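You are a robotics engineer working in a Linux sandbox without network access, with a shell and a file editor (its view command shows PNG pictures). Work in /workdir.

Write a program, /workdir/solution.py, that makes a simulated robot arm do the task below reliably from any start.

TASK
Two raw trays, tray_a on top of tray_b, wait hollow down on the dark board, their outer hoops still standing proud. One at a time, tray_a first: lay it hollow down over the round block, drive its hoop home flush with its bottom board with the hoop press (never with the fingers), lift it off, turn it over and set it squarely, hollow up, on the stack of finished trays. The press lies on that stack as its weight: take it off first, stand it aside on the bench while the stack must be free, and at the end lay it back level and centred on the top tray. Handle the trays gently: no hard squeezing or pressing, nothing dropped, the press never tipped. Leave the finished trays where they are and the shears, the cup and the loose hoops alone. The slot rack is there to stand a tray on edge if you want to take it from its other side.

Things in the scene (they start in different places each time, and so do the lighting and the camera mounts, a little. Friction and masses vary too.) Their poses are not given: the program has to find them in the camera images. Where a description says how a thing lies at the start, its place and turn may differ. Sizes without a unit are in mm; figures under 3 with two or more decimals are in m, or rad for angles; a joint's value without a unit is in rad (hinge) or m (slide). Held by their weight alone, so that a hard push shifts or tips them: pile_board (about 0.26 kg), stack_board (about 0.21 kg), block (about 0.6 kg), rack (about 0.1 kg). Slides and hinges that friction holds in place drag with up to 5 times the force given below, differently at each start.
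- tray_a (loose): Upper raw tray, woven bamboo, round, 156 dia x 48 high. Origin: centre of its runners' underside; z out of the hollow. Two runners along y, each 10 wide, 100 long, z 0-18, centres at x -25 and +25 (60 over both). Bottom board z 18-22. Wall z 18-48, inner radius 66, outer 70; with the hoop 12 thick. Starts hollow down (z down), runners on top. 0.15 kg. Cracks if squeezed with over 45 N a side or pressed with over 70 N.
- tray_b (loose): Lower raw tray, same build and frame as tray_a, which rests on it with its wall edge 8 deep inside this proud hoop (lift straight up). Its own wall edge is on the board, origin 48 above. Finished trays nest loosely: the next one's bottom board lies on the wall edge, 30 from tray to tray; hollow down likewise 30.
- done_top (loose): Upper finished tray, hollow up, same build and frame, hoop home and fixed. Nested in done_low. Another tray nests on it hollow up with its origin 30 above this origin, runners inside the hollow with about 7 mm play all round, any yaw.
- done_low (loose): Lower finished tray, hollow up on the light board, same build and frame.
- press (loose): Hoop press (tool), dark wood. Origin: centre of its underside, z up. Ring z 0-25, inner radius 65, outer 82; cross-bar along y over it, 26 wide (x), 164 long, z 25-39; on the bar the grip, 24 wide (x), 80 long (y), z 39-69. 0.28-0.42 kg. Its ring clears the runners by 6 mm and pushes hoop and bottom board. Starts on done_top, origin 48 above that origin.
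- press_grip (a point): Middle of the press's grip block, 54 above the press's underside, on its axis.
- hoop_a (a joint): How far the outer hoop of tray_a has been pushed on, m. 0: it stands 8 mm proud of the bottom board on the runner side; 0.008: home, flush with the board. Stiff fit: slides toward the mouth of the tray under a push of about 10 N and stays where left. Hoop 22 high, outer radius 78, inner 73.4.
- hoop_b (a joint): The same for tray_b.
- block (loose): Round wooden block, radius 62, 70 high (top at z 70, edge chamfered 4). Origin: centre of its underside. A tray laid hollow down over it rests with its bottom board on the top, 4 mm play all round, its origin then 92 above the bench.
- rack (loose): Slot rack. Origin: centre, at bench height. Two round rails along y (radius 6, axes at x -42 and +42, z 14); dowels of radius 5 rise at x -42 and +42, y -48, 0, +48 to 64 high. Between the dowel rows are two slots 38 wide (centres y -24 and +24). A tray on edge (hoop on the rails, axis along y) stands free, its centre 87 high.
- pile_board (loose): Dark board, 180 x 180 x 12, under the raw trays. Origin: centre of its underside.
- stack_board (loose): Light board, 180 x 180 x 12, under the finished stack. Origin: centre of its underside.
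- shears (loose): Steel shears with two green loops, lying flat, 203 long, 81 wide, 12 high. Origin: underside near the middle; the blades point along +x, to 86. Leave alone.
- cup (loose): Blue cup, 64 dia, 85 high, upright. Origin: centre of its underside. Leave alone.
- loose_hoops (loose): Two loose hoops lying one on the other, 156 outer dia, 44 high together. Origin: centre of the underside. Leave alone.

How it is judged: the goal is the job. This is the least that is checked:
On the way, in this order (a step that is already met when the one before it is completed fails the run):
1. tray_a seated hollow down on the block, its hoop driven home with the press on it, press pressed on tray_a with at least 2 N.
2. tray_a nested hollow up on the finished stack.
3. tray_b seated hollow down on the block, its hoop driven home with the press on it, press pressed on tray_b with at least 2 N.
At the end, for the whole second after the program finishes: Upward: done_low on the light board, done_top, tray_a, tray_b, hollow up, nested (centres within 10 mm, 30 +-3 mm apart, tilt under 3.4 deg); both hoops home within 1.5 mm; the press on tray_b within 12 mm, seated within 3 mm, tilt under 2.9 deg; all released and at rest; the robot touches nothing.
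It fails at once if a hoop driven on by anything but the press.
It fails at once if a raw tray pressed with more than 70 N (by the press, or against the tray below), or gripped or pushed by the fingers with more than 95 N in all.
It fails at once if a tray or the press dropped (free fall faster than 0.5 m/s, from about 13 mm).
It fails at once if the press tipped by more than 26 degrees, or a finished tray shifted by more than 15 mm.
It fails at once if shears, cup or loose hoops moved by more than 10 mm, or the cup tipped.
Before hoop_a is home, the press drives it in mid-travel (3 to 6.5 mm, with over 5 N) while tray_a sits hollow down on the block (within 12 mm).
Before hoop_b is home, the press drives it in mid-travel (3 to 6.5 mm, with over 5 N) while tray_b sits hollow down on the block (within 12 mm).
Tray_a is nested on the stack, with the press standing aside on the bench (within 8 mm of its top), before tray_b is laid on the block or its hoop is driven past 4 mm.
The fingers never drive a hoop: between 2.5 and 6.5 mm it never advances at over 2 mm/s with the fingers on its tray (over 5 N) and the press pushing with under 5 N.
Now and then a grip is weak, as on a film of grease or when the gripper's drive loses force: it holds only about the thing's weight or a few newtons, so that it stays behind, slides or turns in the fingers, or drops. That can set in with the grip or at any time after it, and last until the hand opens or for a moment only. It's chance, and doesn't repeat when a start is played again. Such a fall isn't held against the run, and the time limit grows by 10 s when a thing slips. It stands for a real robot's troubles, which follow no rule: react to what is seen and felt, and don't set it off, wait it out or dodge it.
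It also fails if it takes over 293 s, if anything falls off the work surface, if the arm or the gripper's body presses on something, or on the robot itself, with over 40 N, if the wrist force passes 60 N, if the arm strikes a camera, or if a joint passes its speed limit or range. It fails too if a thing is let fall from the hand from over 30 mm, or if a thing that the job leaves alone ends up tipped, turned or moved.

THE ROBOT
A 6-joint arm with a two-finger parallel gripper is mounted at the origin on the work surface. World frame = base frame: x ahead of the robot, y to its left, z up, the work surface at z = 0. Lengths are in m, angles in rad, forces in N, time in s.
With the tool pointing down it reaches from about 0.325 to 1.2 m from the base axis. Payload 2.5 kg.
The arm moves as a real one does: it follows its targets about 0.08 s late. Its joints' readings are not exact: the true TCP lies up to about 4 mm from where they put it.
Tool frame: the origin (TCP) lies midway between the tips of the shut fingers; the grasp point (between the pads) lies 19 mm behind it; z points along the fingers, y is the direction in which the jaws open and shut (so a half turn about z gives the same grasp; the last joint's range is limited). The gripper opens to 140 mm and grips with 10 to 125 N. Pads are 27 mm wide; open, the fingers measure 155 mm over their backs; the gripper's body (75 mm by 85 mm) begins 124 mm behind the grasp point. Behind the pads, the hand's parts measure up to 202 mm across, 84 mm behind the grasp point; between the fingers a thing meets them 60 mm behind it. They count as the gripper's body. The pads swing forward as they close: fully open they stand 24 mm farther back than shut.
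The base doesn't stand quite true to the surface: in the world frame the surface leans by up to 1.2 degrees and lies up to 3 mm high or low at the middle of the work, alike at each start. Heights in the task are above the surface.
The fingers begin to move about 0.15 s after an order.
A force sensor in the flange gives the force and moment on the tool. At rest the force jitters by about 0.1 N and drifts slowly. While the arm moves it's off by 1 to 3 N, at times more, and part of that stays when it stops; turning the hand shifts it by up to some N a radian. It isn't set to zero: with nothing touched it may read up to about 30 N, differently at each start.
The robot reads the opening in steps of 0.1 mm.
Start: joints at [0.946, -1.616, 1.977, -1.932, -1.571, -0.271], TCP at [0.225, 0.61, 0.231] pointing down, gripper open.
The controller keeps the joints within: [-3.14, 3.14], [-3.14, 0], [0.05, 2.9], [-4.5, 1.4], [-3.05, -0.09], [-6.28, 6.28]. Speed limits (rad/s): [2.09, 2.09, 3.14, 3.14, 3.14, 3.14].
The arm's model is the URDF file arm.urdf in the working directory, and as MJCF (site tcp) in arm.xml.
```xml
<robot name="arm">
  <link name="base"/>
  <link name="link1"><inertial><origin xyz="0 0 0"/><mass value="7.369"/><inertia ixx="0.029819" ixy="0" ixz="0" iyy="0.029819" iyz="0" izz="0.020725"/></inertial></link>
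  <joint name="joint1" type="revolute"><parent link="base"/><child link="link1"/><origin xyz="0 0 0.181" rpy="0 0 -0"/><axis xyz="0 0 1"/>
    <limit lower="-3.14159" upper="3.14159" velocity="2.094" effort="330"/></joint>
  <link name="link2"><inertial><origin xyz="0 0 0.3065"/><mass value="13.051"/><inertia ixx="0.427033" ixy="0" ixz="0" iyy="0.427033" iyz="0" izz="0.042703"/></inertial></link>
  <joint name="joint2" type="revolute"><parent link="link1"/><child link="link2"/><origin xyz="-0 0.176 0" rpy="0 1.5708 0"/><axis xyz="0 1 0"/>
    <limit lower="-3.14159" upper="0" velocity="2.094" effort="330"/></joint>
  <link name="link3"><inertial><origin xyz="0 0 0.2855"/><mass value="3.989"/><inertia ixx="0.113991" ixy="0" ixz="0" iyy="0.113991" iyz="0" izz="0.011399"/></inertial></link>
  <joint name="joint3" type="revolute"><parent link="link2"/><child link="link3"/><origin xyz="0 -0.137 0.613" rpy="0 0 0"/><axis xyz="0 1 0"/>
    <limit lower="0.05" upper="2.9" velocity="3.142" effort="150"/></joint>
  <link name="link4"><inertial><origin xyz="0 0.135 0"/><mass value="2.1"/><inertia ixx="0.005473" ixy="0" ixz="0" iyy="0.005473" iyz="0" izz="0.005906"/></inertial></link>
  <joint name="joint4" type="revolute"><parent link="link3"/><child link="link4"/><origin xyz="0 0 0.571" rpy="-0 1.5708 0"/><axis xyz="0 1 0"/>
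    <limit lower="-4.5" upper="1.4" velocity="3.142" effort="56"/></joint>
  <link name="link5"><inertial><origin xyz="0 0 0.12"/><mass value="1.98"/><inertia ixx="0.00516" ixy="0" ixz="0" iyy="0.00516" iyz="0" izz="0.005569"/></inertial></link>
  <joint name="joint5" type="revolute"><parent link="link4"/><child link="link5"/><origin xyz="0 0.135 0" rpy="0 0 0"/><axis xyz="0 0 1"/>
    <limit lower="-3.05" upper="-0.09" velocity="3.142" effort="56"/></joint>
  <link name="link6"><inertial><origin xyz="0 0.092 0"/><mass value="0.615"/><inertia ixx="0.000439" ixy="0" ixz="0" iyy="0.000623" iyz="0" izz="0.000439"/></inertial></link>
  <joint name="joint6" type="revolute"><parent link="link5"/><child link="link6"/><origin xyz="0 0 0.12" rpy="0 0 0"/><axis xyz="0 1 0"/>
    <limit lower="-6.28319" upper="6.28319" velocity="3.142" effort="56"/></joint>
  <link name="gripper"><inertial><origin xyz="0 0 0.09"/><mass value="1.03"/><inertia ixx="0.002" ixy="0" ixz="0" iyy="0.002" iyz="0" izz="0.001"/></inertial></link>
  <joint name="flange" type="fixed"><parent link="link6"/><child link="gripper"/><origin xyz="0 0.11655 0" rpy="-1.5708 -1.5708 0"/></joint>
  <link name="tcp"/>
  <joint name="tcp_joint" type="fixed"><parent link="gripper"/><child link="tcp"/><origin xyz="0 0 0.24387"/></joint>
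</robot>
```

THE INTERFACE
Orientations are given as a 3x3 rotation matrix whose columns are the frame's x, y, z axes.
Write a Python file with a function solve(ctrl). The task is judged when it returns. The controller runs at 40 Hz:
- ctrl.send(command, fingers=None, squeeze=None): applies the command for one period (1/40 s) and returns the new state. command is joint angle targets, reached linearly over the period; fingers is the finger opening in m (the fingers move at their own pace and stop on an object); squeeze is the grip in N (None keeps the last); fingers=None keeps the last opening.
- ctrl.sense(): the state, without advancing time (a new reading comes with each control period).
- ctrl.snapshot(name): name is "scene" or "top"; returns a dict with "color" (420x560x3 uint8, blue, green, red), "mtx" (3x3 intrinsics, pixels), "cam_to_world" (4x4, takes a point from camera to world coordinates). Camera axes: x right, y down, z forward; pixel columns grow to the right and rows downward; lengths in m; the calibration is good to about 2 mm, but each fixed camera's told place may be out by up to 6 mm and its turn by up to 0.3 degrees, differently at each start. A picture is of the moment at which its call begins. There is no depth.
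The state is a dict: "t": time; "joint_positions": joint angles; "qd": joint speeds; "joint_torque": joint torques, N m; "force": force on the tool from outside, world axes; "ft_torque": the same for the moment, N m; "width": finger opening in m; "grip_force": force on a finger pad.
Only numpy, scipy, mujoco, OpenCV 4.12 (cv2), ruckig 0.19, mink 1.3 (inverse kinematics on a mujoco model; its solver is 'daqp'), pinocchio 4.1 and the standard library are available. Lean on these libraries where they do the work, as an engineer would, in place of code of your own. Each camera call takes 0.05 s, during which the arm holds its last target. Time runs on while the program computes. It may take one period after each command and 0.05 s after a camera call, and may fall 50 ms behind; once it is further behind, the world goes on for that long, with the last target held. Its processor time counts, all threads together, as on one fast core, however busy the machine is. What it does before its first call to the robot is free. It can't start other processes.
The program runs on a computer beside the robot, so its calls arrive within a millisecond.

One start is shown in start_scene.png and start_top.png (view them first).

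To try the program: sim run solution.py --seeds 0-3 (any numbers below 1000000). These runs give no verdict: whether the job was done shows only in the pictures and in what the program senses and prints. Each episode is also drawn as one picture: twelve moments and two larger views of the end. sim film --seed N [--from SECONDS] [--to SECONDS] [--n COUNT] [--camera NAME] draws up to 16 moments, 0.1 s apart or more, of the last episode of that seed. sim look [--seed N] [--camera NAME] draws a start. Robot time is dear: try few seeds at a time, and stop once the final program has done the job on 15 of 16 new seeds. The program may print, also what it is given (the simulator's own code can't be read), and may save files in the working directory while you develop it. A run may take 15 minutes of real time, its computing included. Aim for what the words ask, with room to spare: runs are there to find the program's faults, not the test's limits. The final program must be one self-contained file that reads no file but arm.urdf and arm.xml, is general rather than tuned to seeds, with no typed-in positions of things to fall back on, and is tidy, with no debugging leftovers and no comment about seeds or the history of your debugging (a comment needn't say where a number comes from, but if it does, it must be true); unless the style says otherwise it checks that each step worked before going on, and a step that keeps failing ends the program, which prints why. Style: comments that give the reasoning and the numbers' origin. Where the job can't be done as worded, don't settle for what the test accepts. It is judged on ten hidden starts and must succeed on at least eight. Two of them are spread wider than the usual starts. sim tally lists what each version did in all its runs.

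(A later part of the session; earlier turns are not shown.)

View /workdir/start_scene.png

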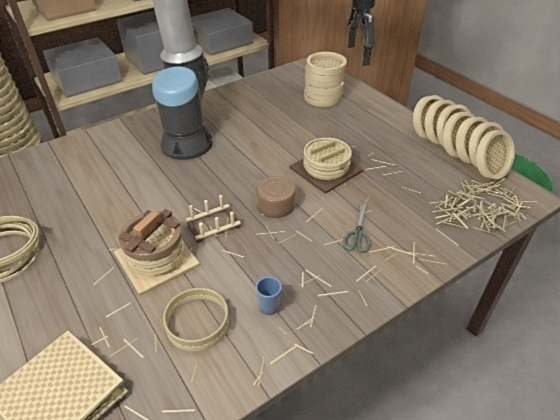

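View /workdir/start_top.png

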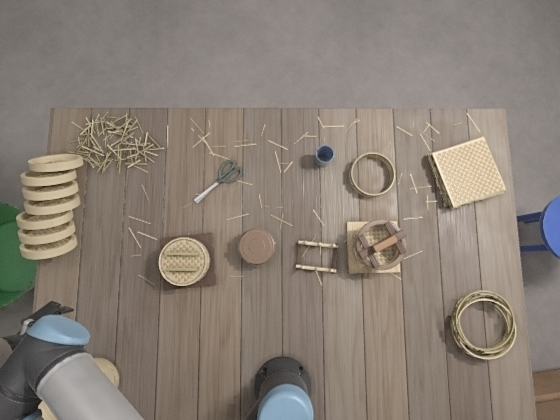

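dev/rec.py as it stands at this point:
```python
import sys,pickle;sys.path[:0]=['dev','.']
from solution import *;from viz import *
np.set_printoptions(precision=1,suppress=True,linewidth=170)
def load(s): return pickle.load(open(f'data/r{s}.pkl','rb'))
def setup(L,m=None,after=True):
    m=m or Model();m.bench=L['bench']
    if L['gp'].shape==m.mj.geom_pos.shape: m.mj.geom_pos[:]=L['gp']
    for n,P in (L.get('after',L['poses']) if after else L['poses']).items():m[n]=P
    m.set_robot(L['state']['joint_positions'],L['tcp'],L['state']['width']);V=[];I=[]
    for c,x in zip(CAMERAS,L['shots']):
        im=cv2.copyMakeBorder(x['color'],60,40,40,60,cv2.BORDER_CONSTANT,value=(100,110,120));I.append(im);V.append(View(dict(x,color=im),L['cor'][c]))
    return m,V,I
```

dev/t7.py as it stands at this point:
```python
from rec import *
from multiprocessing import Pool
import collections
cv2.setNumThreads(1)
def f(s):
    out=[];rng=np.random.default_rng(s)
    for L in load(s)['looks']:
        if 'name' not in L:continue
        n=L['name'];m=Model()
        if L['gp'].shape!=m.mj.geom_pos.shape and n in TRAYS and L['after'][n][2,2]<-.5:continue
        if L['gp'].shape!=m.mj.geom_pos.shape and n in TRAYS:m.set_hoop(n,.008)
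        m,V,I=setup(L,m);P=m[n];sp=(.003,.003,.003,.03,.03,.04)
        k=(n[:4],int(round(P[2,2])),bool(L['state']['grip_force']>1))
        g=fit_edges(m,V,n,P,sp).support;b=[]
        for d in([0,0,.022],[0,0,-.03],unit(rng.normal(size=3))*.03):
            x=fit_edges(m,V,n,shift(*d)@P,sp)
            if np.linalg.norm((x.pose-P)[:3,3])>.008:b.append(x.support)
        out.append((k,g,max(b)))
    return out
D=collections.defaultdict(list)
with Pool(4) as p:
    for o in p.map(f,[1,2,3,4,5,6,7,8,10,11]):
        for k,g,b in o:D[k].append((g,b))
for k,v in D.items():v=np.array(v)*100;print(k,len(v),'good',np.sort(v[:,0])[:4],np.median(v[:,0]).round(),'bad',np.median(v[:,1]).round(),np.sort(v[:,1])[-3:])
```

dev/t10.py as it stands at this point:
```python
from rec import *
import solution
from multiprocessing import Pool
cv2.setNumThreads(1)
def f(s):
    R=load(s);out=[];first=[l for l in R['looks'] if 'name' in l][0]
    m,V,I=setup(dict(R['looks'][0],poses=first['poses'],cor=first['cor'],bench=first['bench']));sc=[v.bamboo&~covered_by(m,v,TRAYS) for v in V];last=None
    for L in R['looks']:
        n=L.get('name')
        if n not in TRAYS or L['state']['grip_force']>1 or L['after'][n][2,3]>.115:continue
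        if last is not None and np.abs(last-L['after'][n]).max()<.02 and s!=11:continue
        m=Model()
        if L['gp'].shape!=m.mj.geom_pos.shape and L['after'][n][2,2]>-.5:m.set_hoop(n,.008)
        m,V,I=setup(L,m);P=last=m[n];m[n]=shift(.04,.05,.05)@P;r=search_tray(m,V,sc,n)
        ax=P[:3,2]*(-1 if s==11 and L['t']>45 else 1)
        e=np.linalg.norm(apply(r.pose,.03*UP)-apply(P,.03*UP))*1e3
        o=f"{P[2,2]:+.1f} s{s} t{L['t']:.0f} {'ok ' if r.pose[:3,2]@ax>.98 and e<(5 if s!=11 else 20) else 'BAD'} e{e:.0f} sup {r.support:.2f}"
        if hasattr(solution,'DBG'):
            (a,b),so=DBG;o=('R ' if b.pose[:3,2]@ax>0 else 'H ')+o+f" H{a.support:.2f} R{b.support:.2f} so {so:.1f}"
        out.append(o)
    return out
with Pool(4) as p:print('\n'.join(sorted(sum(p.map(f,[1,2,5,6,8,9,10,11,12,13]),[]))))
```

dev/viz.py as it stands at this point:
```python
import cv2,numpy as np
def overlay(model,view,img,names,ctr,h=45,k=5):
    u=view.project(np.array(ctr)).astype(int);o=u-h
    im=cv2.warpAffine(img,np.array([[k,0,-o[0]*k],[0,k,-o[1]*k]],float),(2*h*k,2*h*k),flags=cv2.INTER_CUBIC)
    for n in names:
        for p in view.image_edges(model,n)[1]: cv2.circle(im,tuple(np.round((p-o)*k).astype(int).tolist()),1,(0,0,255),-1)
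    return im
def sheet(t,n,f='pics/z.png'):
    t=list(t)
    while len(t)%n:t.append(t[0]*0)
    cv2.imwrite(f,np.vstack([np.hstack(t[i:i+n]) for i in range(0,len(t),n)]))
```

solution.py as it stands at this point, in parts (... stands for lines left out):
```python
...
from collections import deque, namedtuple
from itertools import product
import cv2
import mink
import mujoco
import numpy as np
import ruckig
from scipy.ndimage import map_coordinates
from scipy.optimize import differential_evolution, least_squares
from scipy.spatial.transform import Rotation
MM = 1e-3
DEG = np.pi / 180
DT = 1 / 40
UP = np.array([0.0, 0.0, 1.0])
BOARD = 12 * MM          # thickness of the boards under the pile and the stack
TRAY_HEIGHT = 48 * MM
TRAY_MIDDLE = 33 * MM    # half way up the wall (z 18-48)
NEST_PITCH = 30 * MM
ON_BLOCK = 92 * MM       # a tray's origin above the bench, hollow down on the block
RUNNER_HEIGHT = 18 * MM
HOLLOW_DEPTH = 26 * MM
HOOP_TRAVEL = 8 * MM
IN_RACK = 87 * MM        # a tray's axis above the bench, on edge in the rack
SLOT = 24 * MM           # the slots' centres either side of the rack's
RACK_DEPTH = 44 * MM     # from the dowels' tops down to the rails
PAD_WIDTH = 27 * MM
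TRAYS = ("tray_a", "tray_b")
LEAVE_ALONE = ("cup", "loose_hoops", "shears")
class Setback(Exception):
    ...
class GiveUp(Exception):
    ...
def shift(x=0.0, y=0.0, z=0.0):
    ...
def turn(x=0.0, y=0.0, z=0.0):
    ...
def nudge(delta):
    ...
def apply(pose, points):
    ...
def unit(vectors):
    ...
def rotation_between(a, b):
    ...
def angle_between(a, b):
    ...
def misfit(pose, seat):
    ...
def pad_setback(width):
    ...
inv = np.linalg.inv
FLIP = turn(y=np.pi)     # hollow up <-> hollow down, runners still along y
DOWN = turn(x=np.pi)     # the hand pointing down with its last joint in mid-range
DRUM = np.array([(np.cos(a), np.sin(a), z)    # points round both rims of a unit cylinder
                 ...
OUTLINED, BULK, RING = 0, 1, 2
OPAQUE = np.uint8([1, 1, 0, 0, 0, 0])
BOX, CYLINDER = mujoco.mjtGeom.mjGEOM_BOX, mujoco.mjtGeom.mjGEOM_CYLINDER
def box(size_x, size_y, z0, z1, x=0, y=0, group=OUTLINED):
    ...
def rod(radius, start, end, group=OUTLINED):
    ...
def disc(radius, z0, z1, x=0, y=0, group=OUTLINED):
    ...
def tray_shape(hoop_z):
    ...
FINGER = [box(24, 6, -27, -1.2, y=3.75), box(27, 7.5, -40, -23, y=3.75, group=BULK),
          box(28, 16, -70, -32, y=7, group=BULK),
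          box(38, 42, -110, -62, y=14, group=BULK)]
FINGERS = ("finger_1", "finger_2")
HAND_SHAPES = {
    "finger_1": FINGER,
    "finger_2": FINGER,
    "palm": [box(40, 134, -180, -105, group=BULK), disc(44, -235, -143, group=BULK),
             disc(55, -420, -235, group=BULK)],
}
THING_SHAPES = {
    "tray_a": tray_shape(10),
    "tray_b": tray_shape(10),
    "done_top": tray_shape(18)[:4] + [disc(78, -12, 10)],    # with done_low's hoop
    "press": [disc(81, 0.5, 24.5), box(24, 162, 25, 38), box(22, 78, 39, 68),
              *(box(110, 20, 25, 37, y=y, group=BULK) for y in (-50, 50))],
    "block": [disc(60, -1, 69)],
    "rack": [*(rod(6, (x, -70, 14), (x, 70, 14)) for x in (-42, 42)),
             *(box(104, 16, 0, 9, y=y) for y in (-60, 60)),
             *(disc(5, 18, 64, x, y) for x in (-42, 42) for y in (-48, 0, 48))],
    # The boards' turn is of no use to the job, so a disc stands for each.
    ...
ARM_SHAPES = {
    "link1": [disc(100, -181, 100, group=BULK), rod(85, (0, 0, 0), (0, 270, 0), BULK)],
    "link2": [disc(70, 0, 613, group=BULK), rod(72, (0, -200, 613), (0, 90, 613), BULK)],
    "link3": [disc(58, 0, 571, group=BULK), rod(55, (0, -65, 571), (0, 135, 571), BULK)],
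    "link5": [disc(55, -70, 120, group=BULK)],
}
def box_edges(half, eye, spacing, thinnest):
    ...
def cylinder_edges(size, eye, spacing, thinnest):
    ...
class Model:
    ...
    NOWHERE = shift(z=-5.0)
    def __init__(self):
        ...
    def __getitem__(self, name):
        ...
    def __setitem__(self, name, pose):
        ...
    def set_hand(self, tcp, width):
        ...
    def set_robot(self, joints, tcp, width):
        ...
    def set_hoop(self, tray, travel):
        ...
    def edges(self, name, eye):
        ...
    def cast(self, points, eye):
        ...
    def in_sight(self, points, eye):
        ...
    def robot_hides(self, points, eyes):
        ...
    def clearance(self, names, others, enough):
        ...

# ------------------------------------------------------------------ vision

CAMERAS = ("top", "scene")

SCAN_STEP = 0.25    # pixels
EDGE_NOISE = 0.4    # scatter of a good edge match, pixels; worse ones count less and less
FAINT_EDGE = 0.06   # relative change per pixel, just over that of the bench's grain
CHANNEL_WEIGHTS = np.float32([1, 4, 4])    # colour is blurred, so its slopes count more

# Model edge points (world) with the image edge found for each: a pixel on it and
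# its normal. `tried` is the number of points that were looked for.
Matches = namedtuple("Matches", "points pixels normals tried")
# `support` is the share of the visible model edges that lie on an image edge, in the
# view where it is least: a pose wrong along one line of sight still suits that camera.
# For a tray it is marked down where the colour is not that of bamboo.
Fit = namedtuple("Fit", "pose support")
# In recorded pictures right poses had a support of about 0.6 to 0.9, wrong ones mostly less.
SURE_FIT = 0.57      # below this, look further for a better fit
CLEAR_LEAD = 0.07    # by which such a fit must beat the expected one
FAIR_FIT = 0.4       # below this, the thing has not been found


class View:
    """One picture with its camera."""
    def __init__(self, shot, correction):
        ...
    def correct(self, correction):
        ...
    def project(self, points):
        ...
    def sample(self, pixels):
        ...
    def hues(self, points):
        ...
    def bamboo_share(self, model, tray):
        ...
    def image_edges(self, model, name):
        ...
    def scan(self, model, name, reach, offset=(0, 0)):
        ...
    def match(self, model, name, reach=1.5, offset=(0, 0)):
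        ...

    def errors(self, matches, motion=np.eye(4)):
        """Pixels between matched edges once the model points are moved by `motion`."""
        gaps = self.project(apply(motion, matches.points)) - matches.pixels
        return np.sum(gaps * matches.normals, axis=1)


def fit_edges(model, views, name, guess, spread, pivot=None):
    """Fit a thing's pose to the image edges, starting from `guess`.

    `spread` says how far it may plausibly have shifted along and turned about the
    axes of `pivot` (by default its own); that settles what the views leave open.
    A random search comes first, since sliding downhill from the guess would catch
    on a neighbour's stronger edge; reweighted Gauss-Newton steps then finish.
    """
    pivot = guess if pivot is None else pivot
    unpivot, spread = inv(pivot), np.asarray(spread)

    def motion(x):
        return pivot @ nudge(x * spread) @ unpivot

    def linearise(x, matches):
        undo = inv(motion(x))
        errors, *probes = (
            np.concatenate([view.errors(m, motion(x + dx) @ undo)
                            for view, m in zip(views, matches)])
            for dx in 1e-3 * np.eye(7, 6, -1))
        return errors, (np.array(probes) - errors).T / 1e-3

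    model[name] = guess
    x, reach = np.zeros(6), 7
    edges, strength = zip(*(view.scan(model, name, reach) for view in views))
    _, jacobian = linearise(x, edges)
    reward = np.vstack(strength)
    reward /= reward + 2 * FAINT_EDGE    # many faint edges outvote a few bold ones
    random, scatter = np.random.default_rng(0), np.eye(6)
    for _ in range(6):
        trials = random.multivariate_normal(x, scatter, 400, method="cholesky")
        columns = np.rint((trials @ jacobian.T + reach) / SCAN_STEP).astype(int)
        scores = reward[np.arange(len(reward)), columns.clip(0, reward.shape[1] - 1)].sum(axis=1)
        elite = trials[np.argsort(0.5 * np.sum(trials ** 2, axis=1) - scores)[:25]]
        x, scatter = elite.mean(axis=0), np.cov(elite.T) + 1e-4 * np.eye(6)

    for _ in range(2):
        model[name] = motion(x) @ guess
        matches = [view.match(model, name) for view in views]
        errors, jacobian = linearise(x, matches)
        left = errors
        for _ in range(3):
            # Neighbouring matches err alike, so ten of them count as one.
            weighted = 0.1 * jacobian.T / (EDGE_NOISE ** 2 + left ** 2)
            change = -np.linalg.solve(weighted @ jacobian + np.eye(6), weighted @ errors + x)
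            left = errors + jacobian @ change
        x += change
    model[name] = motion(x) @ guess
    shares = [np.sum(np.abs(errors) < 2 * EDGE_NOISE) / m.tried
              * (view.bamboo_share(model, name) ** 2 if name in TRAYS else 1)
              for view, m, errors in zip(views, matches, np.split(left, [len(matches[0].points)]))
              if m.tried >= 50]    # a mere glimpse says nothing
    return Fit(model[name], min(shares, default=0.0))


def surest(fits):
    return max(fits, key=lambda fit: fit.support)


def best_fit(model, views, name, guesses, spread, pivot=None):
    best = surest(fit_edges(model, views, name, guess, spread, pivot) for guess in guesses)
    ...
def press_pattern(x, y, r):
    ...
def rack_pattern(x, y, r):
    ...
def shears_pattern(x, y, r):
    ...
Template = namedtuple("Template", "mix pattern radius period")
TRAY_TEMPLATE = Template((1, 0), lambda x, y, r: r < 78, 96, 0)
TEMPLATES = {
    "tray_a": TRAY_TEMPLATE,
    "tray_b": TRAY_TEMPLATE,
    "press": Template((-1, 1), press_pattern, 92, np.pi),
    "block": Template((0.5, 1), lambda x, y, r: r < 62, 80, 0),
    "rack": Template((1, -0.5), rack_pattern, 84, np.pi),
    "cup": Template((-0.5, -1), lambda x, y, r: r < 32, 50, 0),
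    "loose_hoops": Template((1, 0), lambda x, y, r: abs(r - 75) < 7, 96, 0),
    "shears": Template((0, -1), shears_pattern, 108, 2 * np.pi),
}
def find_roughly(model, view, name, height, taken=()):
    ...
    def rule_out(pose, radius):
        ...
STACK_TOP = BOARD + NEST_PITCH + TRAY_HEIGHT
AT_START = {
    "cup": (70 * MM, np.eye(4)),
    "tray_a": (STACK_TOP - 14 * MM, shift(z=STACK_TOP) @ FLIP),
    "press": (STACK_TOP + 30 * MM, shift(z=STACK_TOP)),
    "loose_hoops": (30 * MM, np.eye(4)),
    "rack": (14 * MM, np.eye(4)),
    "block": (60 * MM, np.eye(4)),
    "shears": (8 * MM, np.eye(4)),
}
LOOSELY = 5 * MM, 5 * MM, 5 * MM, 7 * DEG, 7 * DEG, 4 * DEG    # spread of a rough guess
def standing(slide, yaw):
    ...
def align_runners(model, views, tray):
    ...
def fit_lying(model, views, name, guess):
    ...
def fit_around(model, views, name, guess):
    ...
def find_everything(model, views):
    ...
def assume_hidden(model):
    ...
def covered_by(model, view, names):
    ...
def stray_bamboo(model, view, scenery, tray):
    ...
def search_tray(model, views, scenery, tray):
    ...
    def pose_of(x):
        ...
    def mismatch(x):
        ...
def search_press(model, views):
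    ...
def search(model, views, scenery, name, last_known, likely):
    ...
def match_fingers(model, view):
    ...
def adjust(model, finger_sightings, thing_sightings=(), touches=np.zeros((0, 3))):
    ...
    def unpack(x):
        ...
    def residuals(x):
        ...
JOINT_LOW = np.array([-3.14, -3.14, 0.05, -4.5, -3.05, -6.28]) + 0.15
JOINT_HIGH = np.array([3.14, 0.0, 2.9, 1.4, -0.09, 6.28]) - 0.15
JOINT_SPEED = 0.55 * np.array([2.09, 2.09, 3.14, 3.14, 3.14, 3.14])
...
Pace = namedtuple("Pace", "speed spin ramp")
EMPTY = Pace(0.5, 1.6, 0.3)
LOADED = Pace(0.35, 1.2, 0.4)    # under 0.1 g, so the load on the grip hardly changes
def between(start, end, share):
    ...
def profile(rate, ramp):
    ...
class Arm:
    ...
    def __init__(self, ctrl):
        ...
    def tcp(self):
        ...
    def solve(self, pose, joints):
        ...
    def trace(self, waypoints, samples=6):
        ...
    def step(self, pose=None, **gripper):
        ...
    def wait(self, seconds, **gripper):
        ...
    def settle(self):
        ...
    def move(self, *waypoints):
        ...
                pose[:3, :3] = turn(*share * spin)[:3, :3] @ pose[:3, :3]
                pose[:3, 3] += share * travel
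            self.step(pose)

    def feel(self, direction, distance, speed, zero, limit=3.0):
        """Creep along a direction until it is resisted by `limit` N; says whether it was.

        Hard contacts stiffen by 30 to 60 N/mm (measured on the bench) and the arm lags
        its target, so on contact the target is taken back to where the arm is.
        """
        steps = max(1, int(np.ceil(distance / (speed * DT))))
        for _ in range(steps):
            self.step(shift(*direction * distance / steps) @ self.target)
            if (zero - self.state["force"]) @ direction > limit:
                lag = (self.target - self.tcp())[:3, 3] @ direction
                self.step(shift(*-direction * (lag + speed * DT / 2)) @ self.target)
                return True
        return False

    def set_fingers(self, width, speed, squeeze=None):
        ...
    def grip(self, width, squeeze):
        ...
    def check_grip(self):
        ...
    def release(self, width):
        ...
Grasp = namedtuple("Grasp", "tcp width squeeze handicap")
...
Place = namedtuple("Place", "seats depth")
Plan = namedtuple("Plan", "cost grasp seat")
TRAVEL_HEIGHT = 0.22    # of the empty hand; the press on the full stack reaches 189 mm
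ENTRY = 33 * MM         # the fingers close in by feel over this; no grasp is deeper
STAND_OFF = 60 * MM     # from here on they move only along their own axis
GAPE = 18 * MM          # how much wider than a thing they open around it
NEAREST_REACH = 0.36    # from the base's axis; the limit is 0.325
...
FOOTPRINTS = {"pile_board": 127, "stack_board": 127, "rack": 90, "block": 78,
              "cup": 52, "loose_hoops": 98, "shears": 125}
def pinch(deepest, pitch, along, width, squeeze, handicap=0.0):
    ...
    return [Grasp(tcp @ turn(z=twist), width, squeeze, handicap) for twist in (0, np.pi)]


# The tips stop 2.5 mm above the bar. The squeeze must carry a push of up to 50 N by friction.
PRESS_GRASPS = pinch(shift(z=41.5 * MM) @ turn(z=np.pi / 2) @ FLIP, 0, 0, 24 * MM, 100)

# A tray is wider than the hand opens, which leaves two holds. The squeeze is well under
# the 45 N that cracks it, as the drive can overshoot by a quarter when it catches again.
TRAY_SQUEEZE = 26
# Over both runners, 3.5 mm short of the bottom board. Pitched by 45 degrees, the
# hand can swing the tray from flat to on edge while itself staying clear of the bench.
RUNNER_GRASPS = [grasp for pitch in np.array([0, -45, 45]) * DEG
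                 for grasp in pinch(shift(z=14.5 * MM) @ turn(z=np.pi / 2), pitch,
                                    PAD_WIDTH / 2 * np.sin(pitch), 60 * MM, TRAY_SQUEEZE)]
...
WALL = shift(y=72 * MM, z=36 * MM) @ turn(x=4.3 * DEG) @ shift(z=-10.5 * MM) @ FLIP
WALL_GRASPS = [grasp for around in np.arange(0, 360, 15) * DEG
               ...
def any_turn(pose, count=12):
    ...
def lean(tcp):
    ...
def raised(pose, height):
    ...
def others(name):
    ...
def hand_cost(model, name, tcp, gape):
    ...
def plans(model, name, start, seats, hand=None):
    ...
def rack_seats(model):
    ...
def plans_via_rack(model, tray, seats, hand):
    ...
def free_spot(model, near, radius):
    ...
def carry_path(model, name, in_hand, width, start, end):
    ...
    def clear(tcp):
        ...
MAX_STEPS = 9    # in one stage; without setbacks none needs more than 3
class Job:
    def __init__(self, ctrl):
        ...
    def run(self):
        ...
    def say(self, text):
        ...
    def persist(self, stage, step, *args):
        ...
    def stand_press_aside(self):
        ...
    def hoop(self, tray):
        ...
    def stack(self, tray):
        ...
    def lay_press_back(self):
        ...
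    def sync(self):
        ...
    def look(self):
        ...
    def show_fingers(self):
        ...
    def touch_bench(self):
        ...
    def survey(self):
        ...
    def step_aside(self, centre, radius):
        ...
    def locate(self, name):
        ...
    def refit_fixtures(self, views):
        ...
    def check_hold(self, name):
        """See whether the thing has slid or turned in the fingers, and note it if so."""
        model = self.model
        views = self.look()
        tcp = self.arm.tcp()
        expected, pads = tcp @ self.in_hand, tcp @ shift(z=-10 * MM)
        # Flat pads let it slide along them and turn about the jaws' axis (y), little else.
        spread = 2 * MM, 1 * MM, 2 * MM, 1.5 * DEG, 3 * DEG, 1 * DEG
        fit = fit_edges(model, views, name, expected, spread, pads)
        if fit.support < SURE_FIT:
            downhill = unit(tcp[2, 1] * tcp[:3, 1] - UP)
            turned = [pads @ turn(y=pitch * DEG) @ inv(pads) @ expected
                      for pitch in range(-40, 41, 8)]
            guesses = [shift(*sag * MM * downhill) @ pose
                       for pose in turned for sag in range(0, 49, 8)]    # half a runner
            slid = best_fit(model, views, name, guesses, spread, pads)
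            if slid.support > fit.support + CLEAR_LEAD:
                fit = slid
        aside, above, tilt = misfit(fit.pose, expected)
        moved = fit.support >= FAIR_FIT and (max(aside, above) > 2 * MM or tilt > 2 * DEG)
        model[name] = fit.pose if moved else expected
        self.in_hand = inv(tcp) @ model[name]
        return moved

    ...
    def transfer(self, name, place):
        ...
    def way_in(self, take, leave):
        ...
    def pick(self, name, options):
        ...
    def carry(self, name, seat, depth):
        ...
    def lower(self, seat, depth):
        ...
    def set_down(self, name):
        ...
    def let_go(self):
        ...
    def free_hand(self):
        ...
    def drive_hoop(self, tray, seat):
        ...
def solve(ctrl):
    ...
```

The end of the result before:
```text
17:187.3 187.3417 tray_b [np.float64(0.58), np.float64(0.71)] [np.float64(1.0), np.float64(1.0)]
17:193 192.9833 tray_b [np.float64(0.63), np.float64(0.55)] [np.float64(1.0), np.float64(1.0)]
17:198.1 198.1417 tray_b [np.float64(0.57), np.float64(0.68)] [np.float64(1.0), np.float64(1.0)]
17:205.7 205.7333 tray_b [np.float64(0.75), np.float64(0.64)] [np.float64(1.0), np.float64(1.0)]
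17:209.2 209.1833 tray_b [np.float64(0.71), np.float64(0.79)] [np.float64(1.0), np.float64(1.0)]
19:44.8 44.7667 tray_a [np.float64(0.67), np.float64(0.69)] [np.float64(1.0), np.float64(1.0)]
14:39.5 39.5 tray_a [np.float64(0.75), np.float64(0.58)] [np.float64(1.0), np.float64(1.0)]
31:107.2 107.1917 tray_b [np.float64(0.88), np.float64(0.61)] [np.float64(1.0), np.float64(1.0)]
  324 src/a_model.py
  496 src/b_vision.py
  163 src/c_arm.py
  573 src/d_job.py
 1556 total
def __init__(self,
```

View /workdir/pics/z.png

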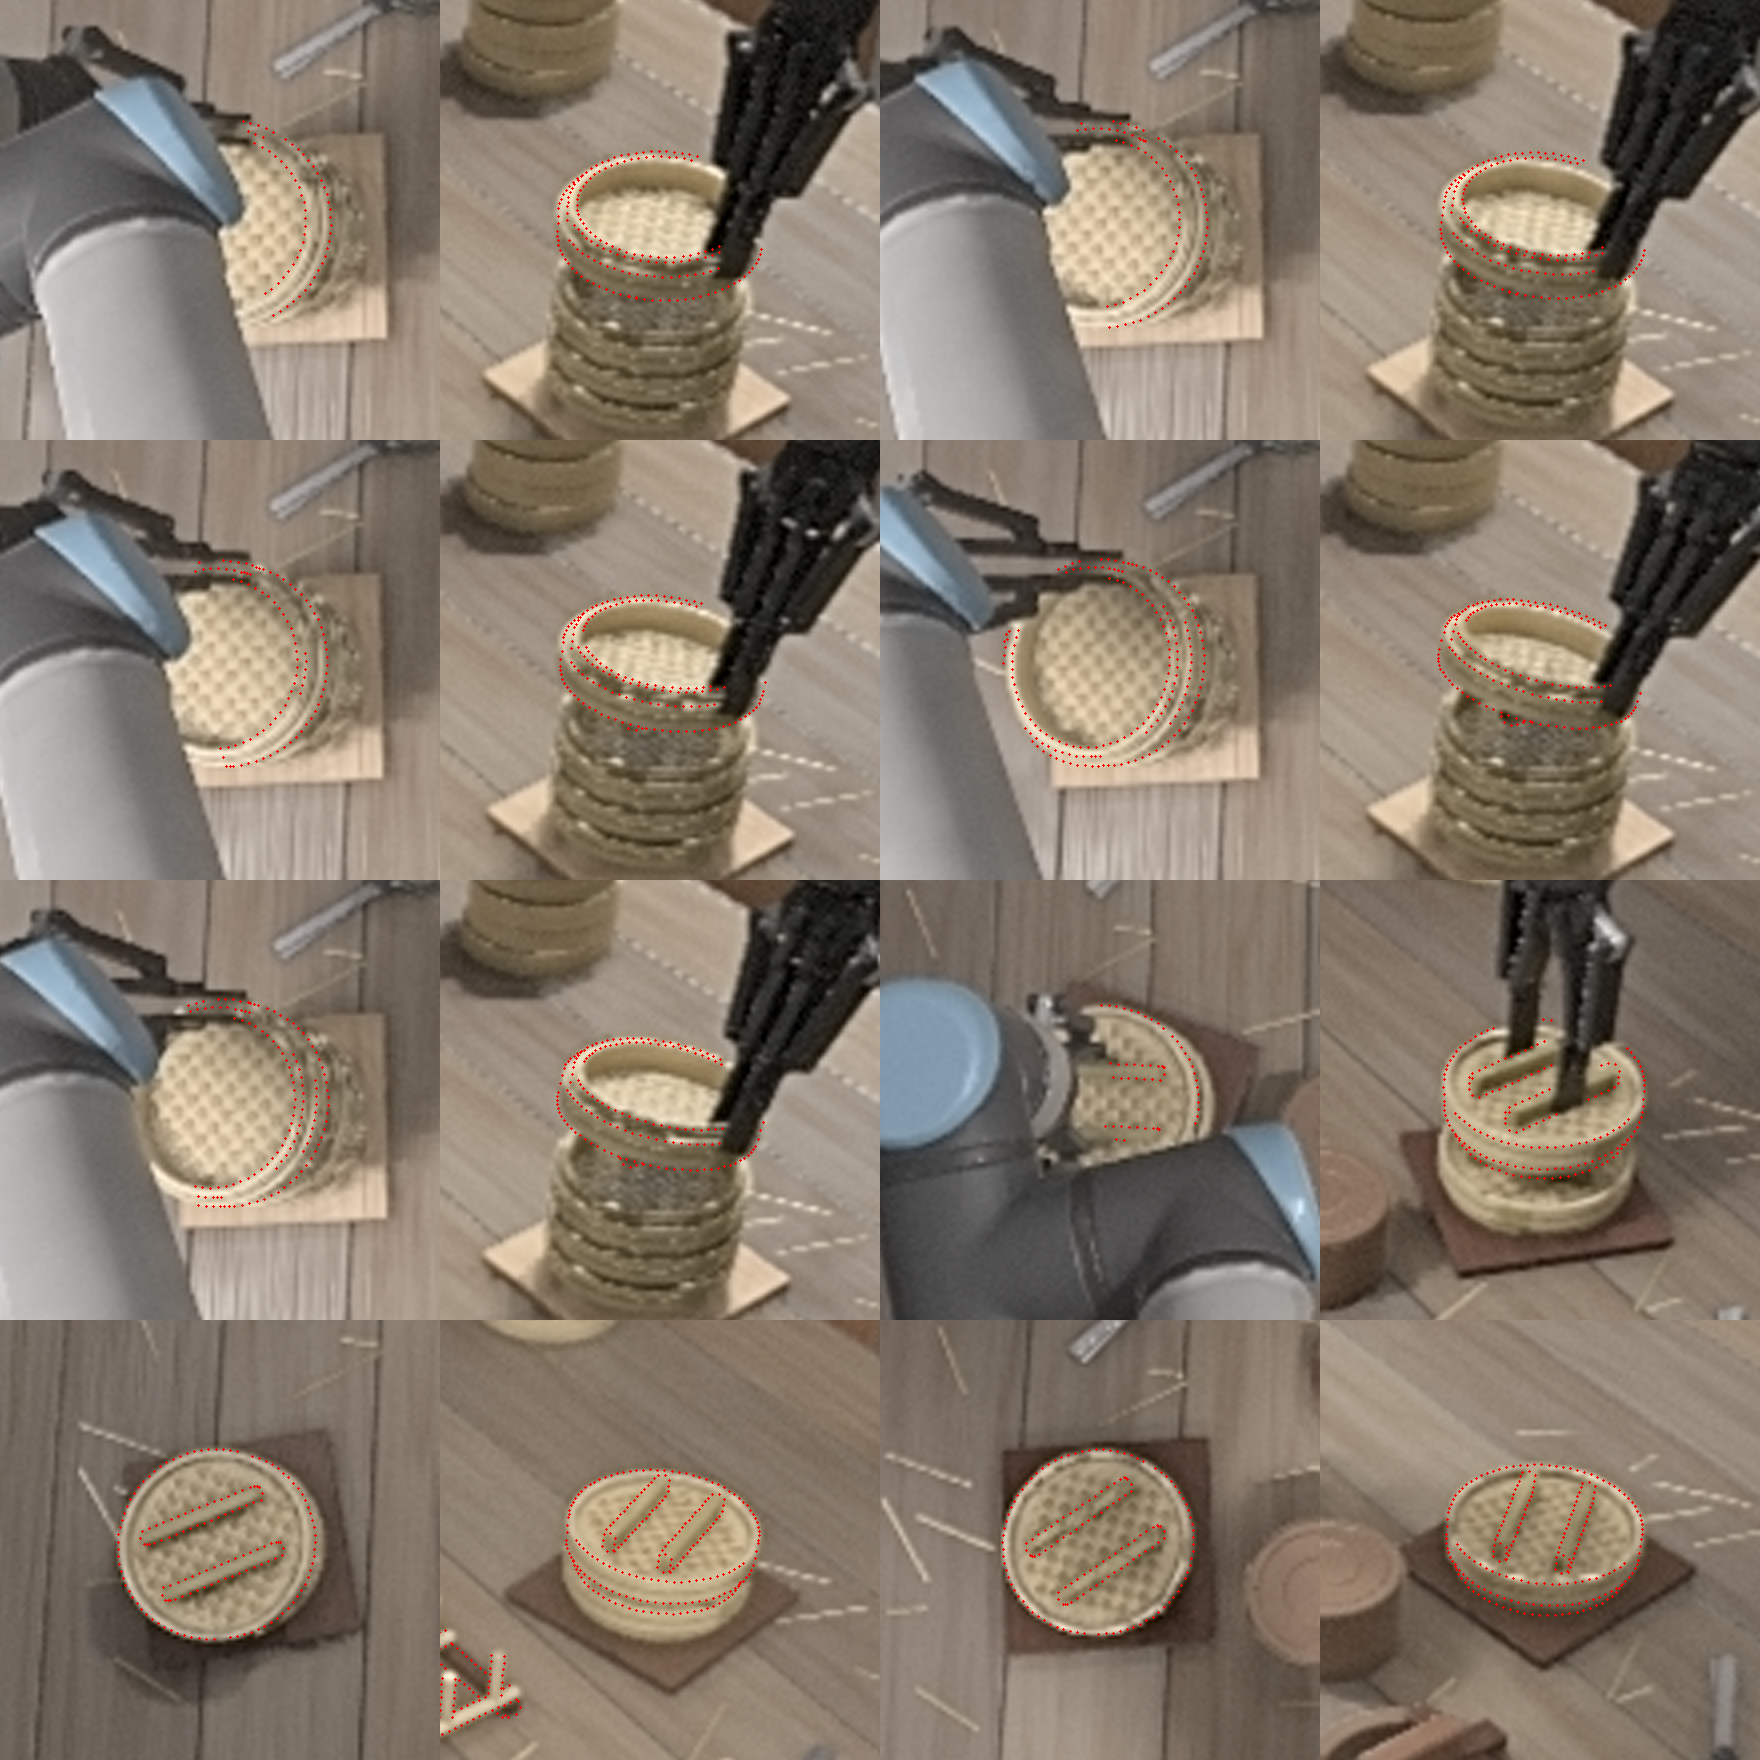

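```bash
cd /workdir; python3 - <<'E'
def cut(a,b,new):
    global s
    i=s.index(a);j=s.index(b,i);s=s[:i]+new+s[j:]
def rep(a,b):
    global s
    assert a in s,a
    s=s.replace(a,b)
p='src/b_vision.py';s=open(p).read()
cut("    shares = [np.sum","def surest",'''    return Fit(model[name], support(model, views, name, matches, left))


''')
rep("def fit_edges(",'''def support(model, views, name, matches, errors):
    """The share of a thing's visible edges that lie on an image edge, over both views.

    A tray is marked down where its colour is not bamboo. A pose that is wrong along
    one line of sight still suits that camera, so neither view may lag far behind the
    total. A partly hidden view is allowed more, as its few edges often mislead.
    """
    tried = np.array([m.tried for m in matches])
    if tried.sum() < 50:
        return 0.0
    close = np.split(np.abs(errors) < 2 * EDGE_NOISE, [len(matches[0].points)])
    shares = np.array([part.sum() for part in close]) / tried.clip(1)
    if name in TRAYS:
        shares *= [view.bamboo_share(model, name) ** 2 for view in views]
    allowance = 0.1 + 0.5 * (1 - tried / tried.max())
    return min(np.average(shares, weights=tried), *(shares + allowance)[tried >= 25])


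def fit_edges(''')
cut("# `support` is the share","Fit = named","")
open(p,'w').write(s)
E
cat src/*.py > solution.py; cat > dev/t11.py <<'E'
from rec import *
from multiprocessing import Pool
cv2.setNumThreads(1)
def f(s):
    out=[];S=[]
    for L in load(s)['looks']:
        n=L.get('name')
        if not n or L['state']['grip_force']<1:continue
        m,V,I=setup(L,after=False);tcp=L['tcp'];E=tcp@L['in_hand'];pads=tcp@shift(z=-.01);sp=2*MM,MM,2*MM,1.5*DEG,3*DEG,DEG
        a=fit_edges(m,V,n,E,sp,pads);S.append(a.support)
        if a.support<.66:
            dh=unit(tcp[2,1]*tcp[:3,1]-UP)
            b=best_fit(m,V,n,[shift(*g*MM*dh)@pads@turn(y=p*DEG)@inv(pads)@E for g in range(0,49,8) for p in range(-40,41,8)],sp,pads)
            k=[1e3,1e3,57.3];out.append(f"s{s} t{L['t']:.1f} {n} {a.support:.2f} {np.array(misfit(a.pose,E))*k} wide {b.support:.2f} {np.array(misfit(b.pose,E))*k}"+(' <<<' if a.support<SURE_FIT and b.support>a.support+CLEAR_LEAD else ''))
    return out,S
with Pool(4) as p:R=p.map(f,[8,9,10,11,12,13,14,15,16,17,19,24,31])
print('\n'.join(sum((r[0] for r in R),[])));S=sum((r[1] for r in R),[]);print(len(S),np.percentile(S,[5,25,50])*100)
E
export OMP_NUM_THREADS=1; python3 dev/t11.py; python3 dev/t7.py; python3 dev/t10.py > /tmp/t10; grep -v s11 /tmp/t10 | grep -c ok;  grep -v s11 /tmp/t10 | grep -c BAD
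```

```text
s9 t103.7 tray_a 0.18 [0.2 3.9 3.6] wide 0.76 [51.2  3.3  1.7] <<<
s9 t105.4 tray_a 0.32 [1.5 1.7 1.8] wide 0.82 [41.3  0.3  1.5] <<<
s9 t107.5 tray_a 0.33 [1.5 1.7 1.7] wide 0.80 [41.1  0.2  1.5] <<<
s9 t109.6 tray_a 0.32 [1.  1.8 1.7] wide 0.80 [40.9  0.2  1.1] <<<
s9 t111.8 tray_a 0.33 [1.6 1.5 1.8] wide 0.81 [43.3  0.   1.1] <<<
s9 t113.9 tray_a 0.32 [1.5 1.6 1.7] wide 0.78 [41.1  0.1  1.2] <<<
s11 t111.9 tray_a 0.51 [5.3 0.1 6.8] wide 0.67 [11.4  0.3 14.1] <<<
s14 t72.6 press 0.65 [0.7 0.3 1.2] wide 0.68 [0.8 0.5 2.6]
s16 t123.7 tray_b 0.66 [0.6 1.2 1.4] wide 0.73 [1.  1.1 4. ]
s17 t187.3 tray_b 0.62 [0.4 0.4 0.5] wide 0.67 [2.6 1.6 3.9]
s17 t193.0 tray_b 0.64 [2.5 1.5 3.4] wide 0.71 [6.4 2.  6.2]
s17 t198.1 tray_b 0.66 [2.1 0.4 4. ] wide 0.66 [5.8 1.1 6.7]
s17 t198.9 tray_b 0.66 [0.8 0.6 1.3] wide 0.66 [0.8 0.6 1.3]
s17 t201.3 tray_b 0.63 [2.7 0.3 1.9] wide 0.63 [2.7 0.3 1.9]
s19 t44.8 tray_a 0.61 [0.6 0.7 1.4] wide 0.69 [1.  0.  5.4]
320 [66.4 75.2 79.3]
('pres', 1, False) 90 good [69.2 70.5 70.8 70.9] 81.0 bad 59.0 [70.4 70.5 70.9]
('pres', 1, True) 79 good [74.3 74.7 74.8 75.3] 83.0 bad 56.0 [77.3 83.4 84.5]
('tray', 0, True) 41 good [67.  67.9 68.4 68.7] 79.0 bad 43.0 [51.9 55.7 56.4]
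('tray', 0, False) 20 good [71.8 73.  74.5 75.5] 78.0 bad 51.0 [55.3 60.5 61.6]
('tray', 1, True) 40 good [64.8 68.  68.9 69.3] 78.0 bad 51.0 [60.9 62.  72.5]
('tray', 1, False) 21 good [67.6 72.3 73.3 73.7] 78.0 bad 51.0 [58.8 63.3 66.1]
('tray', -1, False) 22 good [67.4 74.2 74.5 74.7] 80.0 bad 56.0 [66.6 67.1 72.3]
('tray', -1, True) 11 good [65.5 77.2 77.5 79.7] 82.0 bad 60.0 [64.6 65.1 65.6]
64
17
```

```bash
cd /workdir; python3 - <<'E'
def rep(a,b):
    global s
    assert a in s,a
    s=s.replace(a,b)
p='src/b_vision.py';s=open(p).read()
rep("SURE_FIT = 0.57","SURE_FIT = 0.62");rep("about 0.6 to 0.9, wrong ones mostly less","about 0.8, wrong ones of about 0.5")
rep("relative change per pixel, just over that of the bench's grain","relative change per pixel below which nothing counts as an edge")
open(p,'w').write(s)
p='src/c_arm.py';s=open(p).read();rep("30 to 60 N/mm","20 to 70 N/mm");open(p,'w').write(s)
p='src/d_job.py';s=open(p).read();rep("by a quarter","by a third")
rep("            if slid.support > fit.support + CLEAR_LEAD:","            # The best of so many tries gains by luck alone, so it needs a double lead.\n            if slid.support > fit.support + 2 * CLEAR_LEAD:")
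open(p,'w').write(s)
E
cat src/*.py > solution.py; awk 'length>100' solution.py; grep -n -i 'DBG\|seed\|pickle\|environ' solution.py; python3 -m pyflakes solution.py 2>/dev/null; time sim run solution.py --seeds 1000-1015 > /tmp/final.txt; grep -v 's\] st\|s\] hooping\|s\] laying\|printed' /tmp/final.txt; sim tally | tail -2
```

```text
731:                                          maxiter=50, polish=False, seed=0).x)
seed 1000: ran (189.36 s, 5.83 s of it while the program computed)
  peaks (forces smoothed over 0.04 s; joint_speed as a share of its limit): {'wrist_N': 19.23, 'joint_speed': 0.56}
    [ 69.4 s] hoop driven 7.8 mm, stopped firm under 23 N
    [138.4 s] hoop driven 7.6 mm, stopped firm under 23 N
    [187.9 s] done
seed 1001: ran (197.27 s, 8.49 s of it while the program computed)
  peaks (forces smoothed over 0.04 s; joint_speed as a share of its limit): {'wrist_N': 20.37, 'joint_speed': 0.56}
    [ 68.0 s] hoop driven 7.8 mm, stopped firm under 23 N
    [135.9 s] hoop driven 7.8 mm, stopped firm under 23 N
    [179.1 s] setback: it slipped out of the fingers
    [195.8 s] done
seed 1002: ran (190.8 s, 5.22 s of it while the program computed)
  peaks (forces smoothed over 0.04 s; joint_speed as a share of its limit): {'wrist_N': 19.09, 'joint_speed': 0.56}
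    [ 70.2 s] hoop driven 8.2 mm, stopped firm under 23 N
    [138.9 s] hoop driven 8.0 mm, stopped firm under 23 N
    [189.3 s] done
seed 1003: ran (212.49 s, 8.94 s of it while the program computed)
  peaks (forces smoothed over 0.04 s; joint_speed as a share of its limit): {'wrist_N': 19.71, 'joint_speed': 0.56}
    [ 30.0 s] setback: the grip is weak, 13 N
    [ 64.0 s] setback: the grip is weak, 8 N
    [ 83.5 s] hoop driven 7.6 mm, stopped firm under 23 N
    [142.0 s] setback: it slipped out of the fingers
    [161.2 s] hoop driven 7.6 mm, stopped firm under 23 N
    [211.0 s] done
seed 1004: ran (188.46 s, 6.53 s of it while the program computed)
  peaks (forces smoothed over 0.04 s; joint_speed as a share of its limit): {'wrist_N': 19.81, 'joint_speed': 0.56}
    [ 67.5 s] hoop driven 7.7 mm, stopped firm under 23 N
    [135.9 s] hoop driven 7.8 mm, stopped firm under 22 N
    [187.0 s] done
seed 1005: ran (194.83 s, 7.51 s of it while the program computed)
  peaks (forces smoothed over 0.04 s; joint_speed as a share of its limit): {'wrist_N': 20.1, 'joint_speed': 0.57}
    [ 68.1 s] hoop driven 7.6 mm, stopped firm under 23 N
    [112.4 s] setback: it slipped out of the fingers
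    [144.5 s] hoop driven 7.7 mm, stopped firm under 23 N
    [193.4 s] done
seed 1006: ran (186.37 s, 6.17 s of it while the program computed)
  peaks (forces smoothed over 0.04 s; joint_speed as a share of its limit): {'wrist_N': 19.76, 'joint_speed': 0.56}
    [ 68.0 s] hoop driven 7.5 mm, stopped firm under 23 N
    [136.5 s] hoop driven 7.6 mm, stopped firm under 23 N
    [184.9 s] done
seed 1007: ran (205.01 s, 8.43 s of it while the program computed)
  peaks (forces smoothed over 0.04 s; joint_speed as a share of its limit): {'wrist_N': 19.44, 'joint_speed': 0.56}
    [ 69.6 s] hoop driven 7.9 mm, stopped firm under 23 N
    [ 84.0 s] setback: the grip is weak, 11 N
    [153.3 s] hoop driven 8.2 mm, stopped firm under 23 N
    [203.5 s] done
seed 1008: ran (188.17 s, 5.14 s of it while the program computed)
  peaks (forces smoothed over 0.04 s; joint_speed as a share of its limit): {'wrist_N': 19.31, 'joint_speed': 0.56}
    [ 68.8 s] hoop driven 7.8 mm, stopped firm under 23 N
    [137.4 s] hoop driven 8.0 mm, stopped firm under 23 N
    [186.7 s] done
seed 1009: ran (187.12 s, 6.17 s of it while the program computed)
  peaks (forces smoothed over 0.04 s; joint_speed as a share of its limit): {'wrist_N': 20.03, 'joint_speed': 0.56}
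    [ 68.3 s] hoop driven 8.9 mm, stopped firm under 23 N
    [136.7 s] hoop driven 8.4 mm, stopped firm under 21 N
    [185.6 s] done
seed 1010: ran (190.05 s, 6.25 s of it while the program computed)
  peaks (forces smoothed over 0.04 s; joint_speed as a share of its limit): {'wrist_N': 20.24, 'joint_speed': 0.56}
    [ 69.5 s] hoop driven 7.9 mm, stopped firm under 23 N
    [139.0 s] hoop driven 7.9 mm, stopped firm under 23 N
    [188.6 s] done
seed 1011: ran (188.12 s, 6.07 s of it while the program computed)
  peaks (forces smoothed over 0.04 s; joint_speed as a share of its limit): {'wrist_N': 19.84, 'joint_speed': 0.56}
    [ 68.7 s] hoop driven 7.7 mm, stopped firm under 23 N
    [136.3 s] hoop driven 7.7 mm, stopped firm under 23 N
    [186.7 s] done
seed 1012: ran (195.83 s, 7.16 s of it while the program computed)
  peaks (forces smoothed over 0.04 s; joint_speed as a share of its limit): {'wrist_N': 19.4, 'joint_speed': 0.57}
    [ 57.5 s] setback: the grip is weak, 15 N
    [ 76.8 s] hoop driven 8.2 mm, stopped firm under 23 N
    [145.4 s] hoop driven 8.1 mm, stopped firm under 22 N
    [194.3 s] done
seed 1013: ran (198.58 s, 8.48 s of it while the program computed)
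  peaks (forces smoothed over 0.04 s; joint_speed as a share of its limit): {'wrist_N': 20.05, 'joint_speed': 0.56}
    [ 44.0 s] setback: the grip is weak, 9 N
    [ 77.6 s] hoop driven 8.4 mm, stopped firm under 23 N
    [146.0 s] hoop driven 8.5 mm, stopped firm under 23 N
    [197.1 s] done
seed 1014: ran (189.13 s, 7.86 s of it while the program computed)
  peaks (forces smoothed over 0.04 s; joint_speed as a share of its limit): {'wrist_N': 20.03, 'joint_speed': 0.57}
    [ 68.9 s] hoop driven 7.7 mm, stopped firm under 23 N
    [137.1 s] hoop driven 7.9 mm, stopped firm under 23 N
    [187.7 s] done
seed 1015: ran (208.12 s, 8.62 s of it while the program computed)
  peaks (forces smoothed over 0.04 s; joint_speed as a share of its limit): {'wrist_N': 19.9, 'joint_speed': 0.56}
    [ 31.4 s] setback: the grip is weak, 45 N
    [ 79.0 s] hoop driven 7.6 mm, stopped firm under 23 N
    [147.6 s] hoop driven 7.6 mm, stopped firm under 23 N
    [161.5 s] setback: the grip is weak, 4 N
    [206.7 s] done
seed 1000 drawn, picture: /workdir/pics/film_82_1000.png
seed 1001 drawn, picture: /workdir/pics/film_82_1001.png
seed 1002 drawn, picture: /workdir/pics/film_82_1002.png
seed 1003 drawn, picture: /workdir/pics/film_82_1003.png
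seed 1004 drawn, picture: /workdir/pics/film_82_1004.png
seed 1005 drawn, picture: /workdir/pics/film_82_1005.png
seed 1006 drawn, picture: /workdir/pics/film_82_1006.png
seed 1007 drawn, picture: /workdir/pics/film_82_1007.png
seed 1008 drawn, picture: /workdir/pics/film_82_1008.png
seed 1009 drawn, picture: /workdir/pics/film_82_1009.png
seed 1010 drawn, picture: /workdir/pics/film_82_1010.png
seed 1011 drawn, picture: /workdir/pics/film_82_1011.png
seed 1012 drawn, picture: /workdir/pics/film_82_1012.png
seed 1013 drawn, picture: /workdir/pics/film_82_1013.png
seed 1014 drawn, picture: /workdir/pics/film_82_1014.png
seed 1015 drawn, picture: /workdir/pics/film_82_1015.png
16 run
version 12, dev/test.py: 4 runs, on seeds 14,17,19,31; peak wrist force 20 N, highest fall 0 mm, largest shift of a thing to be left alone 2 mm
version 13, solution.py as it stands: 16 runs, on seeds 1000-1015; peak wrist force 20 N, highest fall 13 mm, largest shift of a thing to be left alone 6 mm

real	26m20.257s
user	0m0.041s
sys	0m0.015s
```

```bash
cd /workdir; python3 - <<'E'
import cv2,numpy as np
t=[]
for s in range(1000,1016):
    im=cv2.imread(f'pics/film_82_{s}.png')[760:1080,660:1120].copy();cv2.putText(im,str(s),(5,20),0,.6,(0,255,255),2);t.append(im)
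cv2.imwrite('pics/z.png',np.vstack([np.hstack(t[i:i+4]) for i in range(0,16,4)]))
E
cat src/*.py | cmp - solution.py && echo same; grep -c setback /tmp/final.txt; grep -n 'open(\|from_file\|from_xml' solution.py
```

View /workdir/pics/z.png

```text
same
10
245:        spec = mujoco.MjSpec.from_file("arm.xml")
869:        self.kinematics = mink.Configuration(mujoco.MjModel.from_xml_path("arm.xml"))
```

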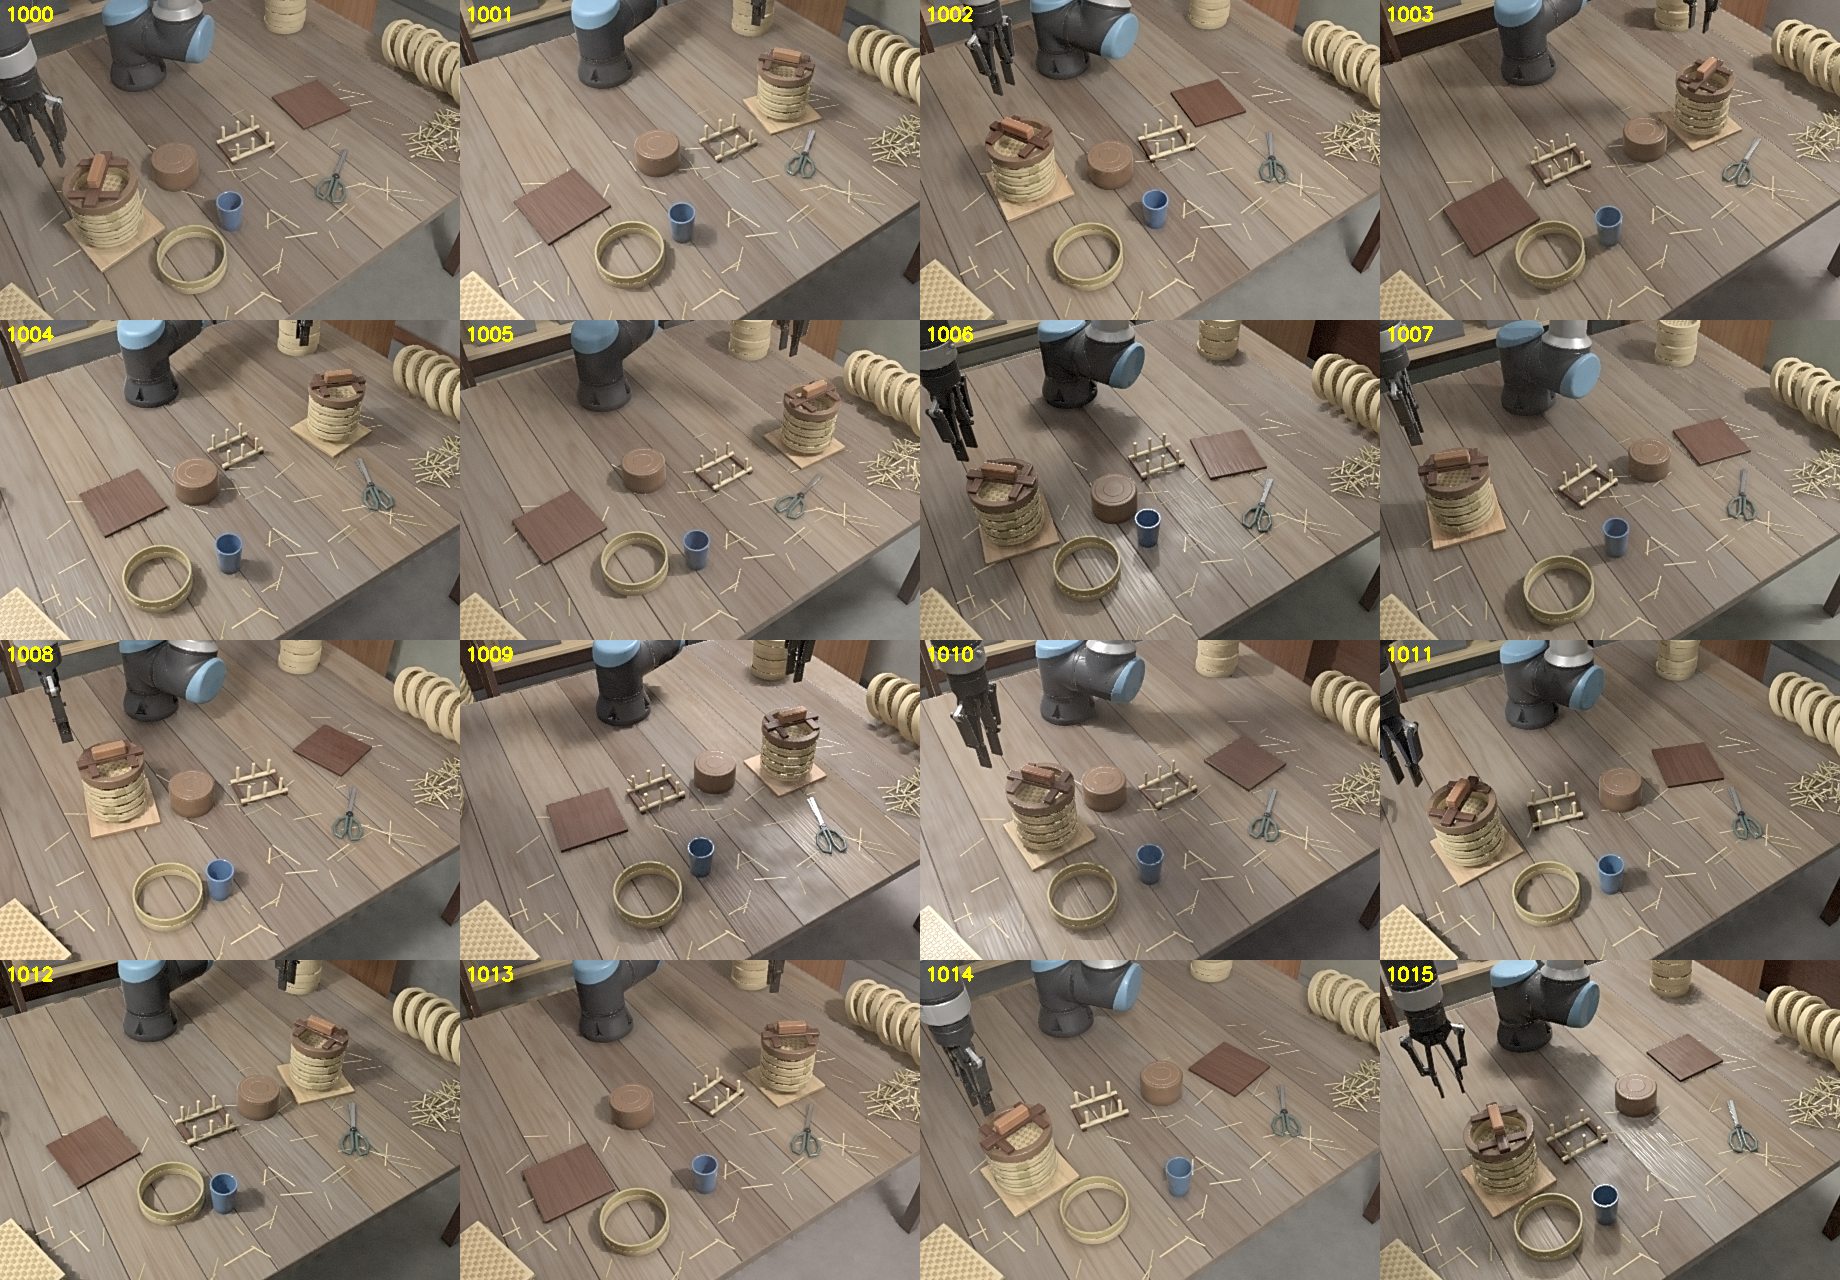

